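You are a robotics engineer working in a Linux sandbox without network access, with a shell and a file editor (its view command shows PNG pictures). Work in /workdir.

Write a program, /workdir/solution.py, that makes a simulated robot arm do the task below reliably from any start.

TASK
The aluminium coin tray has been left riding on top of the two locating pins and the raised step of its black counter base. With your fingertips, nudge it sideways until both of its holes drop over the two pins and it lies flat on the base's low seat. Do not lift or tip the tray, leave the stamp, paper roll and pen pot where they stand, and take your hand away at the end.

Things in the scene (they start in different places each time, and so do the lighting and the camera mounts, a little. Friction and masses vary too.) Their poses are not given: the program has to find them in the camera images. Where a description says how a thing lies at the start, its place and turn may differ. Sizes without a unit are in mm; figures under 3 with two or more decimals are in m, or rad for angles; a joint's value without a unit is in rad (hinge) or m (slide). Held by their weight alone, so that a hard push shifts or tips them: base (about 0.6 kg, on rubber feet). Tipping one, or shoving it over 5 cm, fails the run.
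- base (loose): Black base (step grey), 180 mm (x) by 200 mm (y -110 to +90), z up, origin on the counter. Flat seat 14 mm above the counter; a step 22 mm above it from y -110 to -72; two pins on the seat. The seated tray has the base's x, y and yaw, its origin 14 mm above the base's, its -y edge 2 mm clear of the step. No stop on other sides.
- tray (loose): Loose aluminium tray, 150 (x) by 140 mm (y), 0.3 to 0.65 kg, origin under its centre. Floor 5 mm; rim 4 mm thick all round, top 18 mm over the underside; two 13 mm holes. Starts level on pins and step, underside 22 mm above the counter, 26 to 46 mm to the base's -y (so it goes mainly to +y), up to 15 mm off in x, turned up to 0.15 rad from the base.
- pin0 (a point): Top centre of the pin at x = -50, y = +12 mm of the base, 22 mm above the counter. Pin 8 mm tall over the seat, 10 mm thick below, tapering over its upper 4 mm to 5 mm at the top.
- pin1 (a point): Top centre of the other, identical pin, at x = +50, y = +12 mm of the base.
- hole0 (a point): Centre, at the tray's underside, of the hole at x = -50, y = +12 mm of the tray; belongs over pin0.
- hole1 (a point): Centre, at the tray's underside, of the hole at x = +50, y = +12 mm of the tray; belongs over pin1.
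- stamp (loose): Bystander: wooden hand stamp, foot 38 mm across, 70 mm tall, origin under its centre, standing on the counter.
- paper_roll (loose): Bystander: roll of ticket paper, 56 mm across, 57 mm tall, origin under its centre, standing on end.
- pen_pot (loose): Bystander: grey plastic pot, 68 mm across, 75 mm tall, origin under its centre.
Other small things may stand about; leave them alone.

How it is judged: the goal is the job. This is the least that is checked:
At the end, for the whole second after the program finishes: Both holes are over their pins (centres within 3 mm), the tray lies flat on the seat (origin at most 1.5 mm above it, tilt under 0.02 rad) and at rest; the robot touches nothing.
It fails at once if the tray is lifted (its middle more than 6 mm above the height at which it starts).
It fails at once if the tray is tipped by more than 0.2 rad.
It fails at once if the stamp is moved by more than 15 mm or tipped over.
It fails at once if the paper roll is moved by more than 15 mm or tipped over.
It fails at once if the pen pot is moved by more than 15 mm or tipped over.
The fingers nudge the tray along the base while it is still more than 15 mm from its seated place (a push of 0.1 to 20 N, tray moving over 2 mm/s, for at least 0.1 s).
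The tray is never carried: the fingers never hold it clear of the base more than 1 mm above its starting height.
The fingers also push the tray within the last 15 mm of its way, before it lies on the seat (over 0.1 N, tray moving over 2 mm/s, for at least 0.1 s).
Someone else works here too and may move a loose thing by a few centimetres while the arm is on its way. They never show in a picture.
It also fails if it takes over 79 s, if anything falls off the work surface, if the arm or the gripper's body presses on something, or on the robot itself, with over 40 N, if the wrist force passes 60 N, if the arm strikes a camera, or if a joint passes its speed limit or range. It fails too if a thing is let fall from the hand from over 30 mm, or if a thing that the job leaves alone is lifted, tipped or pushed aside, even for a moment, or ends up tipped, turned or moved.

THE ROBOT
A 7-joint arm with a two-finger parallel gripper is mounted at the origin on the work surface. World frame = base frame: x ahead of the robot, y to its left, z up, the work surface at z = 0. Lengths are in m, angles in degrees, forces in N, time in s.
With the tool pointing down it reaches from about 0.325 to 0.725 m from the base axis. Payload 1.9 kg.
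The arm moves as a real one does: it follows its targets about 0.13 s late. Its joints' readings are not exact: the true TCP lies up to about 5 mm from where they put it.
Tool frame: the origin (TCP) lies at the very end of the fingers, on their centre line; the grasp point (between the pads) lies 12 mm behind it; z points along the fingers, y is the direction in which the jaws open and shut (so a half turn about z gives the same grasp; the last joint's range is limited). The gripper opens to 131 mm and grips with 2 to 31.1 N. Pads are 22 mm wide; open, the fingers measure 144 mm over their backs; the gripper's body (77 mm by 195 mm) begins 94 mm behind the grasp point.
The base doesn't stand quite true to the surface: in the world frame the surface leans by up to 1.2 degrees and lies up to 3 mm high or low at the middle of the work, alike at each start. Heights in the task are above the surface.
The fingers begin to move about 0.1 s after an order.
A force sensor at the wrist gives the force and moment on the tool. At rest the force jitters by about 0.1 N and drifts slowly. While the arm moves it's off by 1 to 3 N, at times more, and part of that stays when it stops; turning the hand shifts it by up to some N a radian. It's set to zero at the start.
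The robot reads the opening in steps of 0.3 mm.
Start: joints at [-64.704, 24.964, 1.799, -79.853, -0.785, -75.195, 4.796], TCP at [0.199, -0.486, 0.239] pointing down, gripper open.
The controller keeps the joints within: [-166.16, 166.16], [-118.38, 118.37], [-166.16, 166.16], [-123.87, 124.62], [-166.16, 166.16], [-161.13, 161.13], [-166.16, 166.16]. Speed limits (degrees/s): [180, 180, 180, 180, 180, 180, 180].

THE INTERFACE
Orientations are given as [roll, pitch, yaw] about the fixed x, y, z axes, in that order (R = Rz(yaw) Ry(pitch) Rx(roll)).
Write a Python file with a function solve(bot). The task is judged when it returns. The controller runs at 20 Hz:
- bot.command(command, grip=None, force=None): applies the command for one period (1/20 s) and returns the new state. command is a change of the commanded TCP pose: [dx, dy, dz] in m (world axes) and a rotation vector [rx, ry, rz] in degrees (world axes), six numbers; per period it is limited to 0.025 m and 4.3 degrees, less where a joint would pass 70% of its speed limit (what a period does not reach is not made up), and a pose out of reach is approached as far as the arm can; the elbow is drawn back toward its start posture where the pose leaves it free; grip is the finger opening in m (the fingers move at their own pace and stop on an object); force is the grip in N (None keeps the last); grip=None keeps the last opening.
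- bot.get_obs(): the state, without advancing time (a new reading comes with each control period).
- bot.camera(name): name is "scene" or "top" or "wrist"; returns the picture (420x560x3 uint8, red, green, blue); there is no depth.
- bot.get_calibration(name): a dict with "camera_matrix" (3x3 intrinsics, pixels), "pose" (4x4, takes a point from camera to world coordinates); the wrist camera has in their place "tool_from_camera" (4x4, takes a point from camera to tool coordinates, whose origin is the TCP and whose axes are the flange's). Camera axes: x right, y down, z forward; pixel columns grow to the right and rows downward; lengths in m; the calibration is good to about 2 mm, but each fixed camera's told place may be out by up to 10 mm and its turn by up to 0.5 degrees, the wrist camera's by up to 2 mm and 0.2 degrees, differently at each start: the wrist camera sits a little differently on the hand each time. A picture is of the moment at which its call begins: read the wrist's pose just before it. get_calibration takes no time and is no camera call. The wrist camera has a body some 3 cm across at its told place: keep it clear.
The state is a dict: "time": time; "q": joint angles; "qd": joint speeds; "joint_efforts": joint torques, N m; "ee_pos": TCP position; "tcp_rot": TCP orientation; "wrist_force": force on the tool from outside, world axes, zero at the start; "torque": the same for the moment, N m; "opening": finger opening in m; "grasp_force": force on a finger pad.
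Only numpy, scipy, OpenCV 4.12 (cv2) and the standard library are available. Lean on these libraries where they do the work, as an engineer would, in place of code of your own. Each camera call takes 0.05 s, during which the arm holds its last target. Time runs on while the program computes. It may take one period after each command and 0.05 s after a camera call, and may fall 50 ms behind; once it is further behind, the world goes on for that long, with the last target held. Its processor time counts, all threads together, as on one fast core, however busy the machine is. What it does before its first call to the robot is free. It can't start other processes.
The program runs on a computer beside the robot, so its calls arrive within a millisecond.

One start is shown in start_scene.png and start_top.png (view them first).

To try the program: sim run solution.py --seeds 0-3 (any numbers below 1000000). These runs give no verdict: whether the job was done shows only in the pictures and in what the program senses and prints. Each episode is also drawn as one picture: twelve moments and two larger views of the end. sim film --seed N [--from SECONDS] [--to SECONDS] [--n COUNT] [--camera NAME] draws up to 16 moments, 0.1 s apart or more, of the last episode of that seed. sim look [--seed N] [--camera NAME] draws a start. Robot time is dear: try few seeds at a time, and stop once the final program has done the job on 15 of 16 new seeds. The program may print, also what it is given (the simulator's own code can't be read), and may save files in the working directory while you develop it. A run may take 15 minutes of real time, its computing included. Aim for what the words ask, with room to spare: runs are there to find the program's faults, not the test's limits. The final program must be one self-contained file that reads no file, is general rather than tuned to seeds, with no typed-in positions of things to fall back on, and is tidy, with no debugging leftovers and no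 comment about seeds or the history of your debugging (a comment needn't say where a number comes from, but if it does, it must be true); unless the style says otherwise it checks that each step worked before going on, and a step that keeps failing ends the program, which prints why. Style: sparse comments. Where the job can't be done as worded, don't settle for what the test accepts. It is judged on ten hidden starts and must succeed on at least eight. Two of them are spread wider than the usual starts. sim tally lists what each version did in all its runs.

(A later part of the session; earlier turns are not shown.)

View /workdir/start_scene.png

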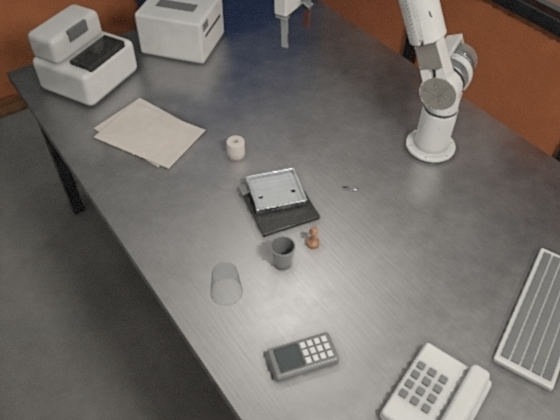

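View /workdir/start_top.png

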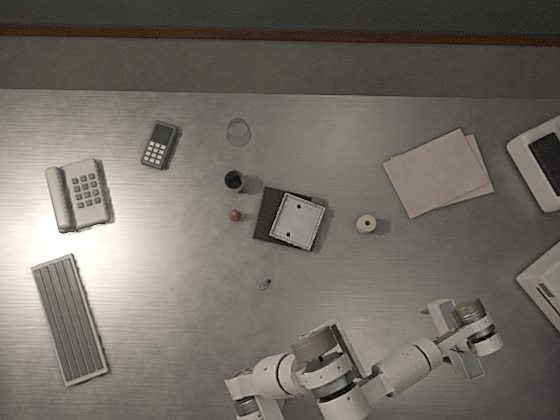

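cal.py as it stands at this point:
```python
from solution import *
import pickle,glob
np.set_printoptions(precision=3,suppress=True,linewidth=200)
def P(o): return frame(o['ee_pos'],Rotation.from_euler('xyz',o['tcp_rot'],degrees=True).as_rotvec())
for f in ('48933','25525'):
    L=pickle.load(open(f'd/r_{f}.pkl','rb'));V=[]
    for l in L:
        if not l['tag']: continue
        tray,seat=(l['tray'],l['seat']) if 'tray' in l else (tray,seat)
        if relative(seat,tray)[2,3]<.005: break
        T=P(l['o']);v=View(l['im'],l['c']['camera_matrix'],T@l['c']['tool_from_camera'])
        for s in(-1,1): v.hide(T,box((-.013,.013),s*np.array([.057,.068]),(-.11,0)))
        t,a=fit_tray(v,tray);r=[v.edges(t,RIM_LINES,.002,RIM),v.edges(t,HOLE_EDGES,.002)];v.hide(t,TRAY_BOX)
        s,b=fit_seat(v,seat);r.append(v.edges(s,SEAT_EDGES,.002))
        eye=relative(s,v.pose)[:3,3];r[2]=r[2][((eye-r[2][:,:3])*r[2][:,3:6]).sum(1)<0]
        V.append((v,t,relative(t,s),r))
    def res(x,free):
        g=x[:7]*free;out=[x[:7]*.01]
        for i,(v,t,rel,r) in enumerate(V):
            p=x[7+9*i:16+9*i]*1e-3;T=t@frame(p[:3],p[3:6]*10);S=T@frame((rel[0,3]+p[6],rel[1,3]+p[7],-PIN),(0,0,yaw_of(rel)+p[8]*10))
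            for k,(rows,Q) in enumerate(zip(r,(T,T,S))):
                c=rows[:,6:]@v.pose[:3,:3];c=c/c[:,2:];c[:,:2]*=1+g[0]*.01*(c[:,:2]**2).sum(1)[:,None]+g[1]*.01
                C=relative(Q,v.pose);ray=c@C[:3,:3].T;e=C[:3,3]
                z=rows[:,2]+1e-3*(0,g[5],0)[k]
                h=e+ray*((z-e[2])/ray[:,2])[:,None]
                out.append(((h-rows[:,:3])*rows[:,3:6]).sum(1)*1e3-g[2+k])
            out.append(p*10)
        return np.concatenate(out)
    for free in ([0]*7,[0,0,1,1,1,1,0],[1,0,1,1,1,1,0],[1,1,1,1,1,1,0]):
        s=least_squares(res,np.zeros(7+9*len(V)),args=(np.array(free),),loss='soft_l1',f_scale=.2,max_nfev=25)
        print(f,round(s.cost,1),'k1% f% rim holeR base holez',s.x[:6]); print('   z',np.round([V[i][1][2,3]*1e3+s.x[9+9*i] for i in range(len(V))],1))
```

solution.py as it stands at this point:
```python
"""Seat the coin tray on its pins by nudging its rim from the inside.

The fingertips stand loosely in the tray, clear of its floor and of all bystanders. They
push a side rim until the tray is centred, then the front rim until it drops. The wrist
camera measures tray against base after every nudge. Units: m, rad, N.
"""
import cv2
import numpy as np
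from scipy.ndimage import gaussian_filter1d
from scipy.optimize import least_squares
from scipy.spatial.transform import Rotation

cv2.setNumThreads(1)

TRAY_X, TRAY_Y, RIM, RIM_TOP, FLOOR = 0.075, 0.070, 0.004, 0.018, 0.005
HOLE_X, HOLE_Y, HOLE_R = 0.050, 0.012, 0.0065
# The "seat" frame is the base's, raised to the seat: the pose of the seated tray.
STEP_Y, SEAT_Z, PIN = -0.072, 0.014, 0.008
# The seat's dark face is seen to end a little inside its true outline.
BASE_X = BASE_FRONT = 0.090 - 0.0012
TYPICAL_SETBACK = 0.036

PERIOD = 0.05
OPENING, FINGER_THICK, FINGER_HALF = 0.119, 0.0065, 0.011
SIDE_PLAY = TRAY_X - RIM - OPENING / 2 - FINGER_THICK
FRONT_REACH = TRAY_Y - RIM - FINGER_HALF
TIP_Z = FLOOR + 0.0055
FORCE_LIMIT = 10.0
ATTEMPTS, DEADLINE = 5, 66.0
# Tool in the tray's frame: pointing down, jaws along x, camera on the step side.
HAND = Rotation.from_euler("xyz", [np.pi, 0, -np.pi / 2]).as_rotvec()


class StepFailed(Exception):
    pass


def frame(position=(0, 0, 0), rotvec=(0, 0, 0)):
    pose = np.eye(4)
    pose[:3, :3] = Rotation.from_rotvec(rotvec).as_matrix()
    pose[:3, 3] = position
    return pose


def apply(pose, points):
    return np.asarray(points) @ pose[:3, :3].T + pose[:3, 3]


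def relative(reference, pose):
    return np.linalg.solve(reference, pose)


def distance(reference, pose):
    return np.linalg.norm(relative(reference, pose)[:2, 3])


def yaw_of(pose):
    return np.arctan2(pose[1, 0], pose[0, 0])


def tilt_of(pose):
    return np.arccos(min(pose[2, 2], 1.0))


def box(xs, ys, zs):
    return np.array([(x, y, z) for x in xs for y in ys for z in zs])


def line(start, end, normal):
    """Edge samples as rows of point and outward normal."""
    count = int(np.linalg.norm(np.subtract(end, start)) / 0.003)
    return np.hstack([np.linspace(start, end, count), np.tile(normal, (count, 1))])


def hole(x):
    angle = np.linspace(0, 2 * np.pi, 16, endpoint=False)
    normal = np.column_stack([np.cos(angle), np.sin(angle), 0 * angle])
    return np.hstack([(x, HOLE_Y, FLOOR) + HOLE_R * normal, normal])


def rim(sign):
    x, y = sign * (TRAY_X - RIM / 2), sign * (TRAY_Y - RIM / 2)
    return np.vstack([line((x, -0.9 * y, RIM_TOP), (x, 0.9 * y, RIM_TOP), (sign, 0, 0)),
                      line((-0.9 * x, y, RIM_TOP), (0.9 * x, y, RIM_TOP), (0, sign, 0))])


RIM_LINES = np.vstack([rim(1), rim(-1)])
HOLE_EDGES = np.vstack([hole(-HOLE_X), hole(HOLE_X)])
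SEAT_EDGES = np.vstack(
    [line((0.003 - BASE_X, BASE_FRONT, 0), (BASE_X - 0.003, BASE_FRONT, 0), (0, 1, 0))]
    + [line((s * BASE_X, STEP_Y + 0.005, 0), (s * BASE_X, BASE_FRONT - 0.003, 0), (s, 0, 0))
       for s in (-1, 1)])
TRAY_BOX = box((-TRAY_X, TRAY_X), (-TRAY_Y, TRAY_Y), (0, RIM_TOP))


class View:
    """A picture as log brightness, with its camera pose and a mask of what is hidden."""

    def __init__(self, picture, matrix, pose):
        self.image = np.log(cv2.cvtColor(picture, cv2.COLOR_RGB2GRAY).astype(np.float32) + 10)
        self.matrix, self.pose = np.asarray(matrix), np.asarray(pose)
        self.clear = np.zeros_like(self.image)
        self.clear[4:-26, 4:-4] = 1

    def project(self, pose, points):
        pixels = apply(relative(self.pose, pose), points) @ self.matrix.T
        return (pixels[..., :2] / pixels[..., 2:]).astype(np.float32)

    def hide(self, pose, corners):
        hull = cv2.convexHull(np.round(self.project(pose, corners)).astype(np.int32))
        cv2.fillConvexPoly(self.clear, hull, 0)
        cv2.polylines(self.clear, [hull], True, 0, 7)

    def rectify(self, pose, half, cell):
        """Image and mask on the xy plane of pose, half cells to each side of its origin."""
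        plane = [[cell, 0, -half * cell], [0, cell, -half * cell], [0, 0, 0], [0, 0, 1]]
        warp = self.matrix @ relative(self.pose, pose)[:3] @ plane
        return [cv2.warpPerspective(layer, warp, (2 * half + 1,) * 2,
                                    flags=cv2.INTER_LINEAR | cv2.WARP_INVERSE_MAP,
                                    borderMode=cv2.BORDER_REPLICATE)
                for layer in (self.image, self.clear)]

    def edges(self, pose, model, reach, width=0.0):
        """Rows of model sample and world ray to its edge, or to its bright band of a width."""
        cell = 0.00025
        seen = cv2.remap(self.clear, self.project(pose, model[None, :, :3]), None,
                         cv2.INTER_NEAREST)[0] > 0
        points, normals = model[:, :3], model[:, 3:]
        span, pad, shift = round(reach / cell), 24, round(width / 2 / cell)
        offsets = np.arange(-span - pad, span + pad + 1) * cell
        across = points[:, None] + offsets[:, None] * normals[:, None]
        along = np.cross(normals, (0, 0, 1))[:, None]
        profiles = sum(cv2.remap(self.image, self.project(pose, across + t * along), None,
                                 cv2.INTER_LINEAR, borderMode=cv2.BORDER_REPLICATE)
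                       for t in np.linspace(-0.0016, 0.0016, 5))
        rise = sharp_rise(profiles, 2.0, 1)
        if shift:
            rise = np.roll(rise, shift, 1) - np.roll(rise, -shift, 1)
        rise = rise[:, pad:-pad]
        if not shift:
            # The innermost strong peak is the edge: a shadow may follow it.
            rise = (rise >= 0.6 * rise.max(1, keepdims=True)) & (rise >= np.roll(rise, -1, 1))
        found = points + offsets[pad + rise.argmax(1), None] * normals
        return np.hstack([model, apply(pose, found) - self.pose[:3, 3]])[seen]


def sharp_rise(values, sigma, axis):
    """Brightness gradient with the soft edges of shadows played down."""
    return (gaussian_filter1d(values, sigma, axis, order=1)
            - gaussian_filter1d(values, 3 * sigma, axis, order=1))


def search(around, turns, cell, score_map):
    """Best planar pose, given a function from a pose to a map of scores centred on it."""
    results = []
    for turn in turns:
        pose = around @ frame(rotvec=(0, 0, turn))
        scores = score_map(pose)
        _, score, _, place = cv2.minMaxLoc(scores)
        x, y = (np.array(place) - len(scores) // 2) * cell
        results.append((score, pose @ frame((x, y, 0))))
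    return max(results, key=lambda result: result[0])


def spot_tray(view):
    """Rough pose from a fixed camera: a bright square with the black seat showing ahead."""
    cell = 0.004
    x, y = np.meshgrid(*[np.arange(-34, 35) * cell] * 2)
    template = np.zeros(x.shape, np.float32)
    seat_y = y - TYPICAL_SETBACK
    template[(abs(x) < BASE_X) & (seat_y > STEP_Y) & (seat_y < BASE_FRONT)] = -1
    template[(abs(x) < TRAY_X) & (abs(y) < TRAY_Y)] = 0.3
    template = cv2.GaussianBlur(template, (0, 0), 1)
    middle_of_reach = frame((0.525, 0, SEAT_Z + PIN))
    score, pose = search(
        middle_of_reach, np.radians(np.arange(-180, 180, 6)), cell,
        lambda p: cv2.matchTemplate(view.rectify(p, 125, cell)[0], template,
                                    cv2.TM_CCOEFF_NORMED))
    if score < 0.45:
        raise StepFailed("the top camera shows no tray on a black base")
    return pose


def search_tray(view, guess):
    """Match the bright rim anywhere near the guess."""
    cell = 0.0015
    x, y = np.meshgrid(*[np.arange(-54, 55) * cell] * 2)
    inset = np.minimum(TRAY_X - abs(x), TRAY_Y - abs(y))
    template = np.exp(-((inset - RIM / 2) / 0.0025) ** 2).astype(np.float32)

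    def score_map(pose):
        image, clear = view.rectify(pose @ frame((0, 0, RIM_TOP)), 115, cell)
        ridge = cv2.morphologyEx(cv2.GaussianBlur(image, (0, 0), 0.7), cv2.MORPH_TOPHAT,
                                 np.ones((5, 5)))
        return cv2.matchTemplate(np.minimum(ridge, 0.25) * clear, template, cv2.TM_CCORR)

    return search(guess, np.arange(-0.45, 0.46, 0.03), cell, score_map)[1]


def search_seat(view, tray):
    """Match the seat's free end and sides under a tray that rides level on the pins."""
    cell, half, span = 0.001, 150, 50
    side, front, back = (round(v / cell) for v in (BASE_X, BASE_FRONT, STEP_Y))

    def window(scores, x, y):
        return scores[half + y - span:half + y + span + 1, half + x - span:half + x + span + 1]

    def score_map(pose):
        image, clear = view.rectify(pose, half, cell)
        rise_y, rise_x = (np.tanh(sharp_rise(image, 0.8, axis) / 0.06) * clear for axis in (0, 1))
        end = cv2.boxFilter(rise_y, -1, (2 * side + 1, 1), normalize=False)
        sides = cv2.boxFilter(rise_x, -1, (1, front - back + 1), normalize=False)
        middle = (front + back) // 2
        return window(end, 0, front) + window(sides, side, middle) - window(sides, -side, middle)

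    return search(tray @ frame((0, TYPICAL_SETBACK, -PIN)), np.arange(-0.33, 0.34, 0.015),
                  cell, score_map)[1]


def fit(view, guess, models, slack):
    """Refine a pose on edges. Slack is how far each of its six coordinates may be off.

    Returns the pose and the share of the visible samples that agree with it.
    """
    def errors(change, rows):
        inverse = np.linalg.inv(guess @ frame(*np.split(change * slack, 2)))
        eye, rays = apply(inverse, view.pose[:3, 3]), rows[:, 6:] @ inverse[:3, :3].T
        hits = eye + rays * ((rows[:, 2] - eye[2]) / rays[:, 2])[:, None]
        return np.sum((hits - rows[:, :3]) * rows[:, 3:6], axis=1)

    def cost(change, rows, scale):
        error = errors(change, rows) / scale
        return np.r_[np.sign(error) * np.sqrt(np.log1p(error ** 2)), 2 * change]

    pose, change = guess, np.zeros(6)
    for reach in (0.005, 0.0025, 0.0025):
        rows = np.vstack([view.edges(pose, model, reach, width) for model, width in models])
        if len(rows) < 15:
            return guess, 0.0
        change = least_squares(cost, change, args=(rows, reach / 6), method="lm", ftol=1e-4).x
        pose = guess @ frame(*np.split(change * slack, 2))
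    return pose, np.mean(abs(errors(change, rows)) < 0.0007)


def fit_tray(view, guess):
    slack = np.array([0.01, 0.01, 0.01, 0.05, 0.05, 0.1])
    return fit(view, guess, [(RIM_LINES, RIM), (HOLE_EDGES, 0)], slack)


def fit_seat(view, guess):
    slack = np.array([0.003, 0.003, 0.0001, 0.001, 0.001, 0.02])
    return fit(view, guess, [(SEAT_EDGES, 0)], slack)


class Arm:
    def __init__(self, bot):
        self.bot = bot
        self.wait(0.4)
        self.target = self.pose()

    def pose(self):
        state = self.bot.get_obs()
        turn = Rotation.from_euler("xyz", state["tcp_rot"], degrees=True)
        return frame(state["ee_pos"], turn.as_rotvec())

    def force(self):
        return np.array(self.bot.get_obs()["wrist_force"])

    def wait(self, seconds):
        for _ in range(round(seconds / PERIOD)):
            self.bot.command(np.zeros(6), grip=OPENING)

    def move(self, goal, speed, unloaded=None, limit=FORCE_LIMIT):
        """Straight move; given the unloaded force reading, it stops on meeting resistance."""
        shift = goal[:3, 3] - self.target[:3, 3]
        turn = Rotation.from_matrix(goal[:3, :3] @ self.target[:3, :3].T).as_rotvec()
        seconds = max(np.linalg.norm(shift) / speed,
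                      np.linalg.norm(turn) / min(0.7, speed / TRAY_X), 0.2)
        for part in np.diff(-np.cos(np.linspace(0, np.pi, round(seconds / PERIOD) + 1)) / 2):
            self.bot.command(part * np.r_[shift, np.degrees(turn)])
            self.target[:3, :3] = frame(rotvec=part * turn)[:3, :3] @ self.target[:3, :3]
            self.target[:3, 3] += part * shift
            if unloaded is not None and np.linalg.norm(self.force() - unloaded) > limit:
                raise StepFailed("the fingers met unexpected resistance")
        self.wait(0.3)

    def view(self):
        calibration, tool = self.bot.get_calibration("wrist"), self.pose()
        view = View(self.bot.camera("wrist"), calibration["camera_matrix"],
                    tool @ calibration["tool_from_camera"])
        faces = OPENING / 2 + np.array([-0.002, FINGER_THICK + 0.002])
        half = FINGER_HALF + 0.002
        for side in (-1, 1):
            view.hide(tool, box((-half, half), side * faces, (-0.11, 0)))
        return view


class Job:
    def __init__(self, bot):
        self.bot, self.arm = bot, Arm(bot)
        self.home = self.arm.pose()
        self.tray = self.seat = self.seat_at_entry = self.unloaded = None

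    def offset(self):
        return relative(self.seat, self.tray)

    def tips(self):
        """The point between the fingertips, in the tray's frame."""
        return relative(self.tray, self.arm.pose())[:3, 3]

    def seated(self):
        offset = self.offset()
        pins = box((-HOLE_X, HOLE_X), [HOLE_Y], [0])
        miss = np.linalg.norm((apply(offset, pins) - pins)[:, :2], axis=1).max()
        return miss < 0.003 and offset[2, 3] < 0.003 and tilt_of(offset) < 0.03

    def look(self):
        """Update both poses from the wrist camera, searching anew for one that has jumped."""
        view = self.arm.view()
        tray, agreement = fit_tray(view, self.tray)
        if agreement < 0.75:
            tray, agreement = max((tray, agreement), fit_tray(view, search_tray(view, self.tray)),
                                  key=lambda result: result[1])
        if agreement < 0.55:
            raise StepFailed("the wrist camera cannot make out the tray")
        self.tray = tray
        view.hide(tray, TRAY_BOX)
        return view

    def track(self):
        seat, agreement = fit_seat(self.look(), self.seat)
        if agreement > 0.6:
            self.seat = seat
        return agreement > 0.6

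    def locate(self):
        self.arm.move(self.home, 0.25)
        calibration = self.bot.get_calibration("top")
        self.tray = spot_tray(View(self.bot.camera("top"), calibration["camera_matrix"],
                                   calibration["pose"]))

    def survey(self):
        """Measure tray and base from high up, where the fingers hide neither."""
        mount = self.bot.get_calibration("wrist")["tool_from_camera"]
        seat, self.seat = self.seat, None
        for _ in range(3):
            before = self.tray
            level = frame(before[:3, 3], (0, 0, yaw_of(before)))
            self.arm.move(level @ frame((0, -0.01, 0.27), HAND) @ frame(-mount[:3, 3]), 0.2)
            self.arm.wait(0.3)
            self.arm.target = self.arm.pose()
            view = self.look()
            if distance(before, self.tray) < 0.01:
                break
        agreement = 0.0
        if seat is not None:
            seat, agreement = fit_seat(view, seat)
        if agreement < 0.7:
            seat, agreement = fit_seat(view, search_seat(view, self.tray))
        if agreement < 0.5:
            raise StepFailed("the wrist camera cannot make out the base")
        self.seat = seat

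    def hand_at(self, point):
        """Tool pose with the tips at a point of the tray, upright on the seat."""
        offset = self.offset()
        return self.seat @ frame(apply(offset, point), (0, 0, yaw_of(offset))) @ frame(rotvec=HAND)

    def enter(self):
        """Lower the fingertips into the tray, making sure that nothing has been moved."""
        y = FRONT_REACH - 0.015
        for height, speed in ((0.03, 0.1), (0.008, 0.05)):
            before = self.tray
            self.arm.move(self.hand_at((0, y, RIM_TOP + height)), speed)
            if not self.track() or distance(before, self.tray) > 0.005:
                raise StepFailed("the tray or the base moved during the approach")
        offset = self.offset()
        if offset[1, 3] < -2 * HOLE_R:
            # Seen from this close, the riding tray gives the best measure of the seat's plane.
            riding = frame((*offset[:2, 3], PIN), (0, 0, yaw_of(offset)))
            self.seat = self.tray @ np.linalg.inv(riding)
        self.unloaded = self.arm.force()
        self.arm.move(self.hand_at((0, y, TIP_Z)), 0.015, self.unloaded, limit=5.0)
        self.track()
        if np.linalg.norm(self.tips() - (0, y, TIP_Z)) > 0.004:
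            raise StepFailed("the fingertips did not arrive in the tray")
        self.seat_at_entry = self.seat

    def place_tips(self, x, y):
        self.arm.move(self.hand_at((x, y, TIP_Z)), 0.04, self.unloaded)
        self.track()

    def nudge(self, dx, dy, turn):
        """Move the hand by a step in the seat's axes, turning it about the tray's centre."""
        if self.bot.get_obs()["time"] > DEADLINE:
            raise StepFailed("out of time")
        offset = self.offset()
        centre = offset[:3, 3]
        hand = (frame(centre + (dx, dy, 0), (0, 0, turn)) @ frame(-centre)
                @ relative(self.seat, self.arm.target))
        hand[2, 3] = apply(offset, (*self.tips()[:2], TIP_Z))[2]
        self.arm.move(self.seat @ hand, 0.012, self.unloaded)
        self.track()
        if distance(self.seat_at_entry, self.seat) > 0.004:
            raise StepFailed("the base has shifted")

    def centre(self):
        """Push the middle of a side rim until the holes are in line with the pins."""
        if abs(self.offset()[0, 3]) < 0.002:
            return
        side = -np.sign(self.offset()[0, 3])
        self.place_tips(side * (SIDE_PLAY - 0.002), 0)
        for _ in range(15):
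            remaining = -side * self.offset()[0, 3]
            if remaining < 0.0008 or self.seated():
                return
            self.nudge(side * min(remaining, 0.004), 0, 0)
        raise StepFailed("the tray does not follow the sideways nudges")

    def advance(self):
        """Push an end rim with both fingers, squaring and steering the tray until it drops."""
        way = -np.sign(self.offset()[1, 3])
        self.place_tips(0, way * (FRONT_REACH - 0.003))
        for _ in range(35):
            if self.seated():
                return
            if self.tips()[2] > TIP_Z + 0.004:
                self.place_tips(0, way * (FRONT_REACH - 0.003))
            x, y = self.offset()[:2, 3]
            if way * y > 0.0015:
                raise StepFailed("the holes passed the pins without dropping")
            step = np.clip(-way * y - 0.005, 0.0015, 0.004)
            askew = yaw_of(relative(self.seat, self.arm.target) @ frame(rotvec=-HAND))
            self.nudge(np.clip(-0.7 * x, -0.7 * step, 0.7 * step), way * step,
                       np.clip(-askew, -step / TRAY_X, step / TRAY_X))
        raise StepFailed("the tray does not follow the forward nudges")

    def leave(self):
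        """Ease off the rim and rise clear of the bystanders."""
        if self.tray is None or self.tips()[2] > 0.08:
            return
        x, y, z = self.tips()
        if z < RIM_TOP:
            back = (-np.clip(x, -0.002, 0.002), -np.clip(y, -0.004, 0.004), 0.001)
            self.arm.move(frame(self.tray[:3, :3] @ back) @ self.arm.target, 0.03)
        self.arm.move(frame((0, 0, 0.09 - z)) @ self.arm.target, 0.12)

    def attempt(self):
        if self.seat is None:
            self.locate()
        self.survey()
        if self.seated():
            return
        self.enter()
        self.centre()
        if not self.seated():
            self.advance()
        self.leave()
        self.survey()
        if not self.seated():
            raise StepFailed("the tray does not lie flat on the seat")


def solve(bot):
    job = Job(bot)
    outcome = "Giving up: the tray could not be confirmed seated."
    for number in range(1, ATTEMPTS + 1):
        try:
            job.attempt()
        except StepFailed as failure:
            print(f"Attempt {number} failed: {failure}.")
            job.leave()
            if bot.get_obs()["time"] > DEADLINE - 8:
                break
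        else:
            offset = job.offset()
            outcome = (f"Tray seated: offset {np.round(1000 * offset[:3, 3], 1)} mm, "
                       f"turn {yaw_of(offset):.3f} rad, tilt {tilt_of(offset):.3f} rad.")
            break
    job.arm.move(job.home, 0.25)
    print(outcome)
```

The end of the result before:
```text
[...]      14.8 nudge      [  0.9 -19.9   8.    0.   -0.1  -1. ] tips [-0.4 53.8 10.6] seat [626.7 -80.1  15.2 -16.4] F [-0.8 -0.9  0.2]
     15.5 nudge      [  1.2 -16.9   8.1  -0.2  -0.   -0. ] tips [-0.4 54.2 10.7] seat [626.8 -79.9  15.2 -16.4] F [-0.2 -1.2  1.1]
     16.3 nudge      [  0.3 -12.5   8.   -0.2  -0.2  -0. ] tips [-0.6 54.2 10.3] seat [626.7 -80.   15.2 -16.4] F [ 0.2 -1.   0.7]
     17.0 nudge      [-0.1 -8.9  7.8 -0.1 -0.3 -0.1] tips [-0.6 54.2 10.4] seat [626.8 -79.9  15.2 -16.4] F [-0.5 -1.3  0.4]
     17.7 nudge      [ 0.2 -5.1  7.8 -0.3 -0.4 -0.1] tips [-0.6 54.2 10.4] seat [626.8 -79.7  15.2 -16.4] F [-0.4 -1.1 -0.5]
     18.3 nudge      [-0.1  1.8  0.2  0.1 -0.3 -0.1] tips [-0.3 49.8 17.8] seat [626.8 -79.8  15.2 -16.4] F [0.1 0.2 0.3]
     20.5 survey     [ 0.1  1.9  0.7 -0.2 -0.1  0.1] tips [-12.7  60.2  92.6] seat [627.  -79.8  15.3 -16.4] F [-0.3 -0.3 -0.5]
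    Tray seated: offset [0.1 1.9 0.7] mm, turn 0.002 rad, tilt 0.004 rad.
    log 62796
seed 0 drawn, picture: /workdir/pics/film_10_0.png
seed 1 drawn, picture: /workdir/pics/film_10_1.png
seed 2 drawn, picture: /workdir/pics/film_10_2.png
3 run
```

```bash
cd /workdir; head -5 patch.py > p0.py; (cat p0.py; cat <<'E'
r('''        seen = cv2.remap(self.clear, self.project(pose, model[None, :, :3]), None,
                         cv2.INTER_NEAREST)[0] > 0
''','')
r('''        along = np''','''        clear = cv2.remap(self.clear, self.project(pose, across[:, pad:-pad]), None,
                          cv2.INTER_NEAREST)
        seen = clear[:, span - 4:span + 5].all(1)
        along = np''')
r('rise = rise[:, pad:-pad]','rise = rise[:, pad:-pad] * clear')
r(s[s.index('    def look('):s.index('    def locate(')],'''    def look(self):
        """Update the tray's pose, searching anew if it has jumped. Returns the view."""
        view = self.arm.view()
        fits = [fit_tray(view, self.tray)]
        if self.seat is not None and distance(self.seat, self.tray) < 2 * HOLE_R:
            fits.append(fit_tray(view, self.seat))
        if max(agreement for _, agreement in fits) < 0.8:
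            fits.append(fit_tray(view, search_tray(view, self.tray)))
        tray, agreement = max(fits, key=lambda result: result[1])
        if agreement < 0.55:
            raise StepFailed("the wrist camera cannot make out the tray")
        self.tray = tray
        view.hide(tray, TRAY_BOX)
        return view

    def track(self):
        """Update the tray's pose and check that the base stays put. Returns the seat as seen."""
        seat, agreement = fit_seat(self.look(), self.seat)
        if agreement < 0.45 or distance(self.seat, seat) > 0.005:
            raise StepFailed("the base is not where it was")
        return seat

''')
r('''            if not self.track() or distance(before, self.tray) > 0.005:
                raise StepFailed("the tray or the base moved during the approach")''','''            self.seat = self.track()
            if distance(before, self.tray) > 0.005:
                raise StepFailed("the tray moved during the approach")''')
r('''        self.seat_at_entry = self.seat
''','')
r('self.seat_at_entry = ','')
r('''        if distance(self.seat_at_entry, self.seat) > 0.004:
            raise StepFailed("the base has shifted")
''','')
r('way * y > 0.0015','way * y > 0.002')
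r('miss < 0.003 and','miss < 0.004 and')
open('solution.py','w').write(s)
E
) > patch.py; python3 patch.py
cat > replay.py <<'E'
from solution import *
import pickle,sys
np.set_printoptions(precision=1,suppress=True,linewidth=200)
def d(T): return np.r_[T[:3,3]*1000,Rotation.from_matrix(T[:3,:3]).as_euler('xyz',degrees=True)]
class B:
    def get_obs(s): return s.l['o']
    def camera(s,n): return s.l['im']
    def get_calibration(s,n): return s.l['c']
    def command(s,*a,**k): pass
for f in sys.argv[1:]:
    L=[l for l in pickle.load(open(f'd/r_{f}.pkl','rb')) if l['n']=='wrist'];b=B();b.l=L[0];j=Job(b)
    i=[l['tag'] for l in L].index('survey');j.tray,j.seat=L[i]['tray'],L[i]['seat'];A=[]
    for l in L[i:]:
        b.l=l;v=j.look();s,a=fit_seat(v,j.seat);A.append([a,fit_tray(j.arm.view(),j.tray)[1],*abs(d(relative(j.seat,s))[[0,1,5]])])
        if l is L[-2] or l is L[-3]: print(d(j.offset()))
    A=np.array(A);print(f,'min agree seat,tray',A.min(0)[:2]*100,'max dev',A.max(0)[2:])
E
python3 replay.py 6260 49221 62796
```

```text
[-1.5 -2.6  6.3 -1.2  0.1  0. ]
[-0.   2.1 -0.4 -0.3  0.1  0.3]
6260 min agree seat,tray [ 0.  88.1] max dev [1.  1.2 0.2]
[-2.  -4.3  8.3 -0.3 -0.  -0.1]
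[ 0.1  1.7  0.3 -0.  -0.2 -0.1]
49221 min agree seat,tray [ 0.  88.1] max dev [1.  0.7 0.2]
[-0.2 -4.7  7.3  0.  -0.5 -0.1]
[-0.4  2.2 -0.3  0.3 -0.3 -0. ]
62796 min agree seat,tray [100.   89.4] max dev [0.5 0.3 0.3]
```

```bash
cd /workdir; (cat p0.py; cat <<'E'
r('''        seat, agreement = fit_seat(self.look(), self.seat)
''','''        view = self.look()
        if len(view.edges(self.seat, SEAT_EDGES, 0.0025)) < len(SEAT_EDGES) / 5:
            return self.seat  # Hidden behind the tray and the fingers.
        seat, agreement = fit_seat(view, self.seat)
''')
r('''    def seated(self):
''','''    def seated(self):
        """This near its place, the tray can only be low and level with both pins in."""
''')
open('solution.py','w').write(s)
E
) > patch.py; python3 patch.py; (cat solution.py; sed 's/VERB=True/VERB=False/' tail.py) > dbg.py; sim run dbg.py --seeds 5-10
```

```text
seed 5: ran (28.49 s, 0.59 s of it while the program computed)
  peaks (forces smoothed over 0.04 s; joint_speed as a share of its limit): {'wrist_N': 2.01, 'joint_speed': 0.43}
  printed:
      5.5 survey     [-13.4 -38.    8.   -0.   -0.   -7.9] tips [-12.8  60.8  98.6] seat [483.7 117.9  13.   -8.5] F [ 0.9 -0.3  0.1]
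     23.9 survey     [ 0.1  1.4  0.4 -0.9 -0.3  0.3] tips [-12.5  60.5  92.7] seat [483.9 117.7  13.1  -8.6] F [ 0.2 -0.3  0. ]
    Tray seated: offset [0.1 1.4 0.4] mm, turn 0.005 rad, tilt 0.017 rad.
    log 10070
seed 6: ran (27.78 s, 0.78 s of it while the program computed)
  peaks (forces smoothed over 0.04 s; joint_speed as a share of its limit): {'wrist_N': 1.1, 'joint_speed': 0.38}
  printed:
      5.4 survey     [ 13.7 -32.5   8.    0.    0.   -2.8] tips [-27.3  55.7  95.3] seat [574.9  34.8  16.2  -4.9] F [-0.1 -0.4  0.1]
     23.4 survey     [-0.1  1.2  1.3  0.2 -0.4  0.2] tips [-13.1  60.9  92.1] seat [575.   35.8  15.4  -4.9] F [-0.  -0.2  0. ]
    Tray seated: offset [-0.1  1.2  1.3] mm, turn 0.004 rad, tilt 0.007 rad.
    log 8832
seed 7: ran (25.09 s, 0.59 s of it while the program computed)
  peaks (forces smoothed over 0.04 s; joint_speed as a share of its limit): {'wrist_N': 1.68, 'joint_speed': 0.39}
  printed:
      5.6 survey     [ -6.1 -28.6   8.   -0.   -0.    5.4] tips [-13.6  54.9  97.4] seat [584.2  94.9  14.4 -10.8] F [-0.1 -0.4  0.3]
     20.4 survey     [ 0.2  1.4  0.7 -0.1  0.1 -0.1] tips [-13.2  60.6  92.4] seat [584.2  95.   14.2 -10.7] F [-0.3 -0.3 -0.3]
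    Tray seated: offset [0.2 1.4 0.7] mm, turn -0.003 rad, tilt 0.002 rad.
    log 88316
seed 8: ran (27.95 s, 0.9 s of it while the program computed)
  peaks (forces smoothed over 0.04 s; joint_speed as a share of its limit): {'wrist_N': 1.2, 'joint_speed': 0.35}
  printed:
      5.1 survey     [ 11.1 -37.6   8.    0.    0.   -2.2] tips [-24.1  55.5  96. ] seat [513.4  -1.   15.5  11.5] F [-0.2  0.5  0.1]
     23.9 survey     [-0.4  0.3  2.4  1.  -1.3 -0.3] tips [-13.   61.5  91.8] seat [514.1   0.6  14.3  12. ] F [-0.2  0.  -0.2]
    Tray seated: offset [-0.4  0.3  2.4] mm, turn -0.005 rad, tilt 0.028 rad.
    log 70872
seed 9: ran (26.47 s, 0.82 s of it while the program computed)
  peaks (forces smoothed over 0.04 s; joint_speed as a share of its limit): {'wrist_N': 2.3, 'joint_speed': 0.31}
  printed:
      6.2 survey     [  6.5 -26.4   8.    0.    0.    7.3] tips [-13.4  61.9  92.6] seat [641.2 -28.4  15.8  11. ] F [-0.3 -0.1 -0.3]
     22.2 survey     [-0.4  1.7  0.8 -0.8  0.1 -0.1] tips [-13.5  60.4  92.7] seat [641.5 -27.5  15.2  11.5] F [-0.2 -0.2  0.1]
    Tray seated: offset [-0.4  1.7  0.8] mm, turn -0.001 rad, tilt 0.014 rad.
    log 43733
seed 10: ran (23.31 s, 0.61 s of it while the program computed)
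  peaks (forces smoothed over 0.04 s; joint_speed as a share of its limit): {'wrist_N': 1.48, 'joint_speed': 0.41}
  printed:
      5.9 survey     [  0.7 -43.4   8.   -0.   -0.    6.1] tips [-12.   60.   94.1] seat [545.5 -30.6  14.  -14.2] F [-0.2  0.4  0. ]
     19.2 survey     [ 0.1  1.   1.1  0.  -0.6  0.2] tips [-12.3  60.3  92.8] seat [545.8 -30.5  13.8 -14. ] F [-0.  -0.  -0.6]
    Tray seated: offset [0.1 1.  1.1] mm, turn 0.003 rad, tilt 0.010 rad.
    log 37691
seed 5 drawn, picture: /workdir/pics/film_16_5.png
seed 6 drawn, picture: /workdir/pics/film_16_6.png
seed 7 drawn, picture: /workdir/pics/film_16_7.png
seed 8 drawn, picture: /workdir/pics/film_16_8.png
seed 9 drawn, picture: /workdir/pics/film_16_9.png
seed 10 drawn, picture: /workdir/pics/film_16_10.png
6 run
```

```bash
cd /workdir; cat > ends.py <<'E'
import cv2,numpy as np,pickle,sys
R=[]
for f in sys.argv[1:]:
    L=pickle.load(open(f'd/r_{f}.pkl','rb'));im=cv2.resize(L[-1]['im'][0:280,130:430],None,fx=1.5,fy=1.5,interpolation=cv2.INTER_CUBIC)
    cv2.putText(im,f,(5,410),0,.6,(255,255,0),2);R.append(im)
while len(R)%4:R.append(R[0]*0)
cv2.imwrite('m.png',np.vstack([np.hstack(R[i:i+4]) for i in range(0,len(R),4)])[...,::-1])
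E
python3 ends.py 10070 8832 88316 70872 43733 37691; python3 replay.py 10070 8832 88316 70872 43733 37691; python3 -c "
import pickle
for l in pickle.load(open('d/r_70872.pkl','rb')): print(l.get('txt'))"
```

View /workdir/m.png

```text
[-0.3 -5.7  7.7 -0.1 -0.1 -0.2]
[ 0.1  1.1 -0.1 -0.1 -0.2  0.1]
10070 min agree seat,tray [97.7 90.2] max dev [0.5 0.9 0.2]
[-0.8 -4.1  7.1 -0.6 -0.3  0.5]
[-0.6  2.2 -0.4 -0.1 -0.7  0.3]
8832 min agree seat,tray [92. 88.] max dev [1.  0.8 0.4]
[-0.6 -5.6  7.3  0.1 -0.1  0.2]
[-0.3  1.3 -0.3  0.5  0.  -0. ]
88316 min agree seat,tray [ 0.  91.3] max dev [0.7 0.8 0.1]
[ 0.2 -4.4  7.6 -0.2 -0.1 -0.1]
[0.4 1.8 0.2 0.  0.1 0.3]
70872 min agree seat,tray [93.8 80.7] max dev [0.4 0.7 0.2]
[ 0.2 -4.5  7.3 -0.4 -0.2 -0.2]
[-0.2  2.9 -0.2 -0.7  0.   0.4]
43733 min agree seat,tray [ 0.  82.4] max dev [0.3 0.8 0.4]
[-0.6 -5.7  7.9  0.2  0.8  0.3]
[0.1 1.3 0.2 0.5 0.5 0.5]
37691 min agree seat,tray [85.6 82.3] max dev [0.7 0.5 0.1]
None
  5.1 survey     [ 11.1 -37.6   8.    0.    0.   -2.2] tips [-24.1  55.5  96. ] seat [513.4  -1.   15.5  11.5] F [-0.2  0.5  0.1]
None
None
  8.4 enter      [ 11.  -36.8   8.4   0.4  -0.8  -2. ] tips [-0.1 40.4  9.8] seat [513.5  -1.8  14.3  11.4] F [-0.1 -0.   0.1]
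  9.7 place_tips [ 10.7 -37.1   8.3   0.5  -1.   -2. ] tips [-2.7  0.2 10.6] seat [513.5  -1.8  14.3  11.4] F [-0.3  0.3  0.3]
 10.4 nudge      [  9.4 -37.1   8.4   0.6  -1.   -1.9] tips [-5.2  0.3 10.4] seat [513.5  -1.8  14.3  11.4] F [ 0.6  0.4 -0.5]
 11.1 nudge      [  5.4 -36.9   8.3   0.4  -0.9  -1.8] tips [-5.2  0.1 10.6] seat [513.5  -1.8  14.3  11.4] F [ 1.   0.1 -0.5]
 11.8 nudge      [  1.5 -37.    8.5   0.4  -1.   -1.8] tips [-5.4  0.2 10.4] seat [513.5  -1.8  14.3  11.4] F [ 1.  -0.  -0.1]
 12.4 nudge      [ -0.2 -36.8   8.3   0.5  -0.9  -1.7] tips [-5.4  0.1 10.6] seat [513.5  -1.8  14.3  11.4] F [ 0.5  0.2 -0.4]
 14.0 place_tips [  0.  -36.6   8.5   0.3  -1.1  -2.1] tips [-0.5 51.6 10.5] seat [513.5  -1.8  14.3  11.4] F [0.  0.4 0. ]
 14.7 nudge      [  0.4 -35.1   8.5   0.4  -1.1  -1. ] tips [-1.6 54.1 10.4] seat [513.5  -1.8  14.3  11.4] F [ 0.1 -0.6 -0.1]
 15.4 nudge      [  1.7 -31.5   8.9   0.5  -0.9  -0. ] tips [-1.9 54.9 10.1] seat [513.5  -1.8  14.3  11.4] F [ 0.4 -0.2 -0. ]
 16.2 nudge      [  0.3 -27.7   8.7   0.6  -1.1  -0.1] tips [-2.1 55.  10.6] seat [513.5  -1.8  14.3  11.4] F [ 0.4 -0.3 -0.5]
 16.9 nudge      [  0.4 -23.8   8.7   0.6  -1.   -0.1] tips [-2.2 55.  10.5] seat [513.5  -1.8  14.3  11.4] F [ 0.5 -0.3  0.2]
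 17.6 nudge      [  0.1 -19.7   8.7   0.7  -1.1  -0.1] tips [-2.2 55.  10.5] seat [513.5  -1.8  14.3  11.4] F [ 0.5 -0.6  0.5]
 18.3 nudge      [ -0.2 -15.7   8.9   0.4  -1.1  -0.2] tips [-2.2 55.  10.6] seat [513.5  -1.8  14.3  11.4] F [ 0.3 -0.4  0.6]
 19.0 nudge      [  0.2 -11.7   8.8   0.8  -1.1  -0.1] tips [-2.2 55.1 10.3] seat [513.5  -1.8  14.3  11.4] F [ 0.3 -0.4  0.6]
 19.7 nudge      [-0.3 -7.5  9.1  0.2 -1.1 -0.2] tips [-2.1 54.9 10.6] seat [513.5  -1.8  14.3  11.4] F [ 0.2 -0.2  0.2]
 20.4 nudge      [-0.  -5.1  8.9  0.5 -1.2 -0.1] tips [-2.1 55.  10.4] seat [513.5  -1.8  14.3  11.4] F [-0.3 -0.5 -0.2]
 21.0 nudge      [ 0.1 -3.6  8.8  0.7 -1.1 -0.1] tips [-2.1 55.  10.5] seat [513.5  -1.8  14.3  11.4] F [-0.2 -0.2 -0.5]
 21.6 nudge      [ 0.5  2.6  1.5  0.9 -1.   0.3] tips [-2.2 50.6 17.6] seat [513.5  -1.8  14.3  11.4] F [-0.1 -0.1 -0.1]
 23.9 survey     [-0.4  0.3  2.4  1.  -1.3 -0.3] tips [-13.   61.5  91.8] seat [514.1   0.6  14.3  12. ] F [-0.2  0.  -0.2]
```

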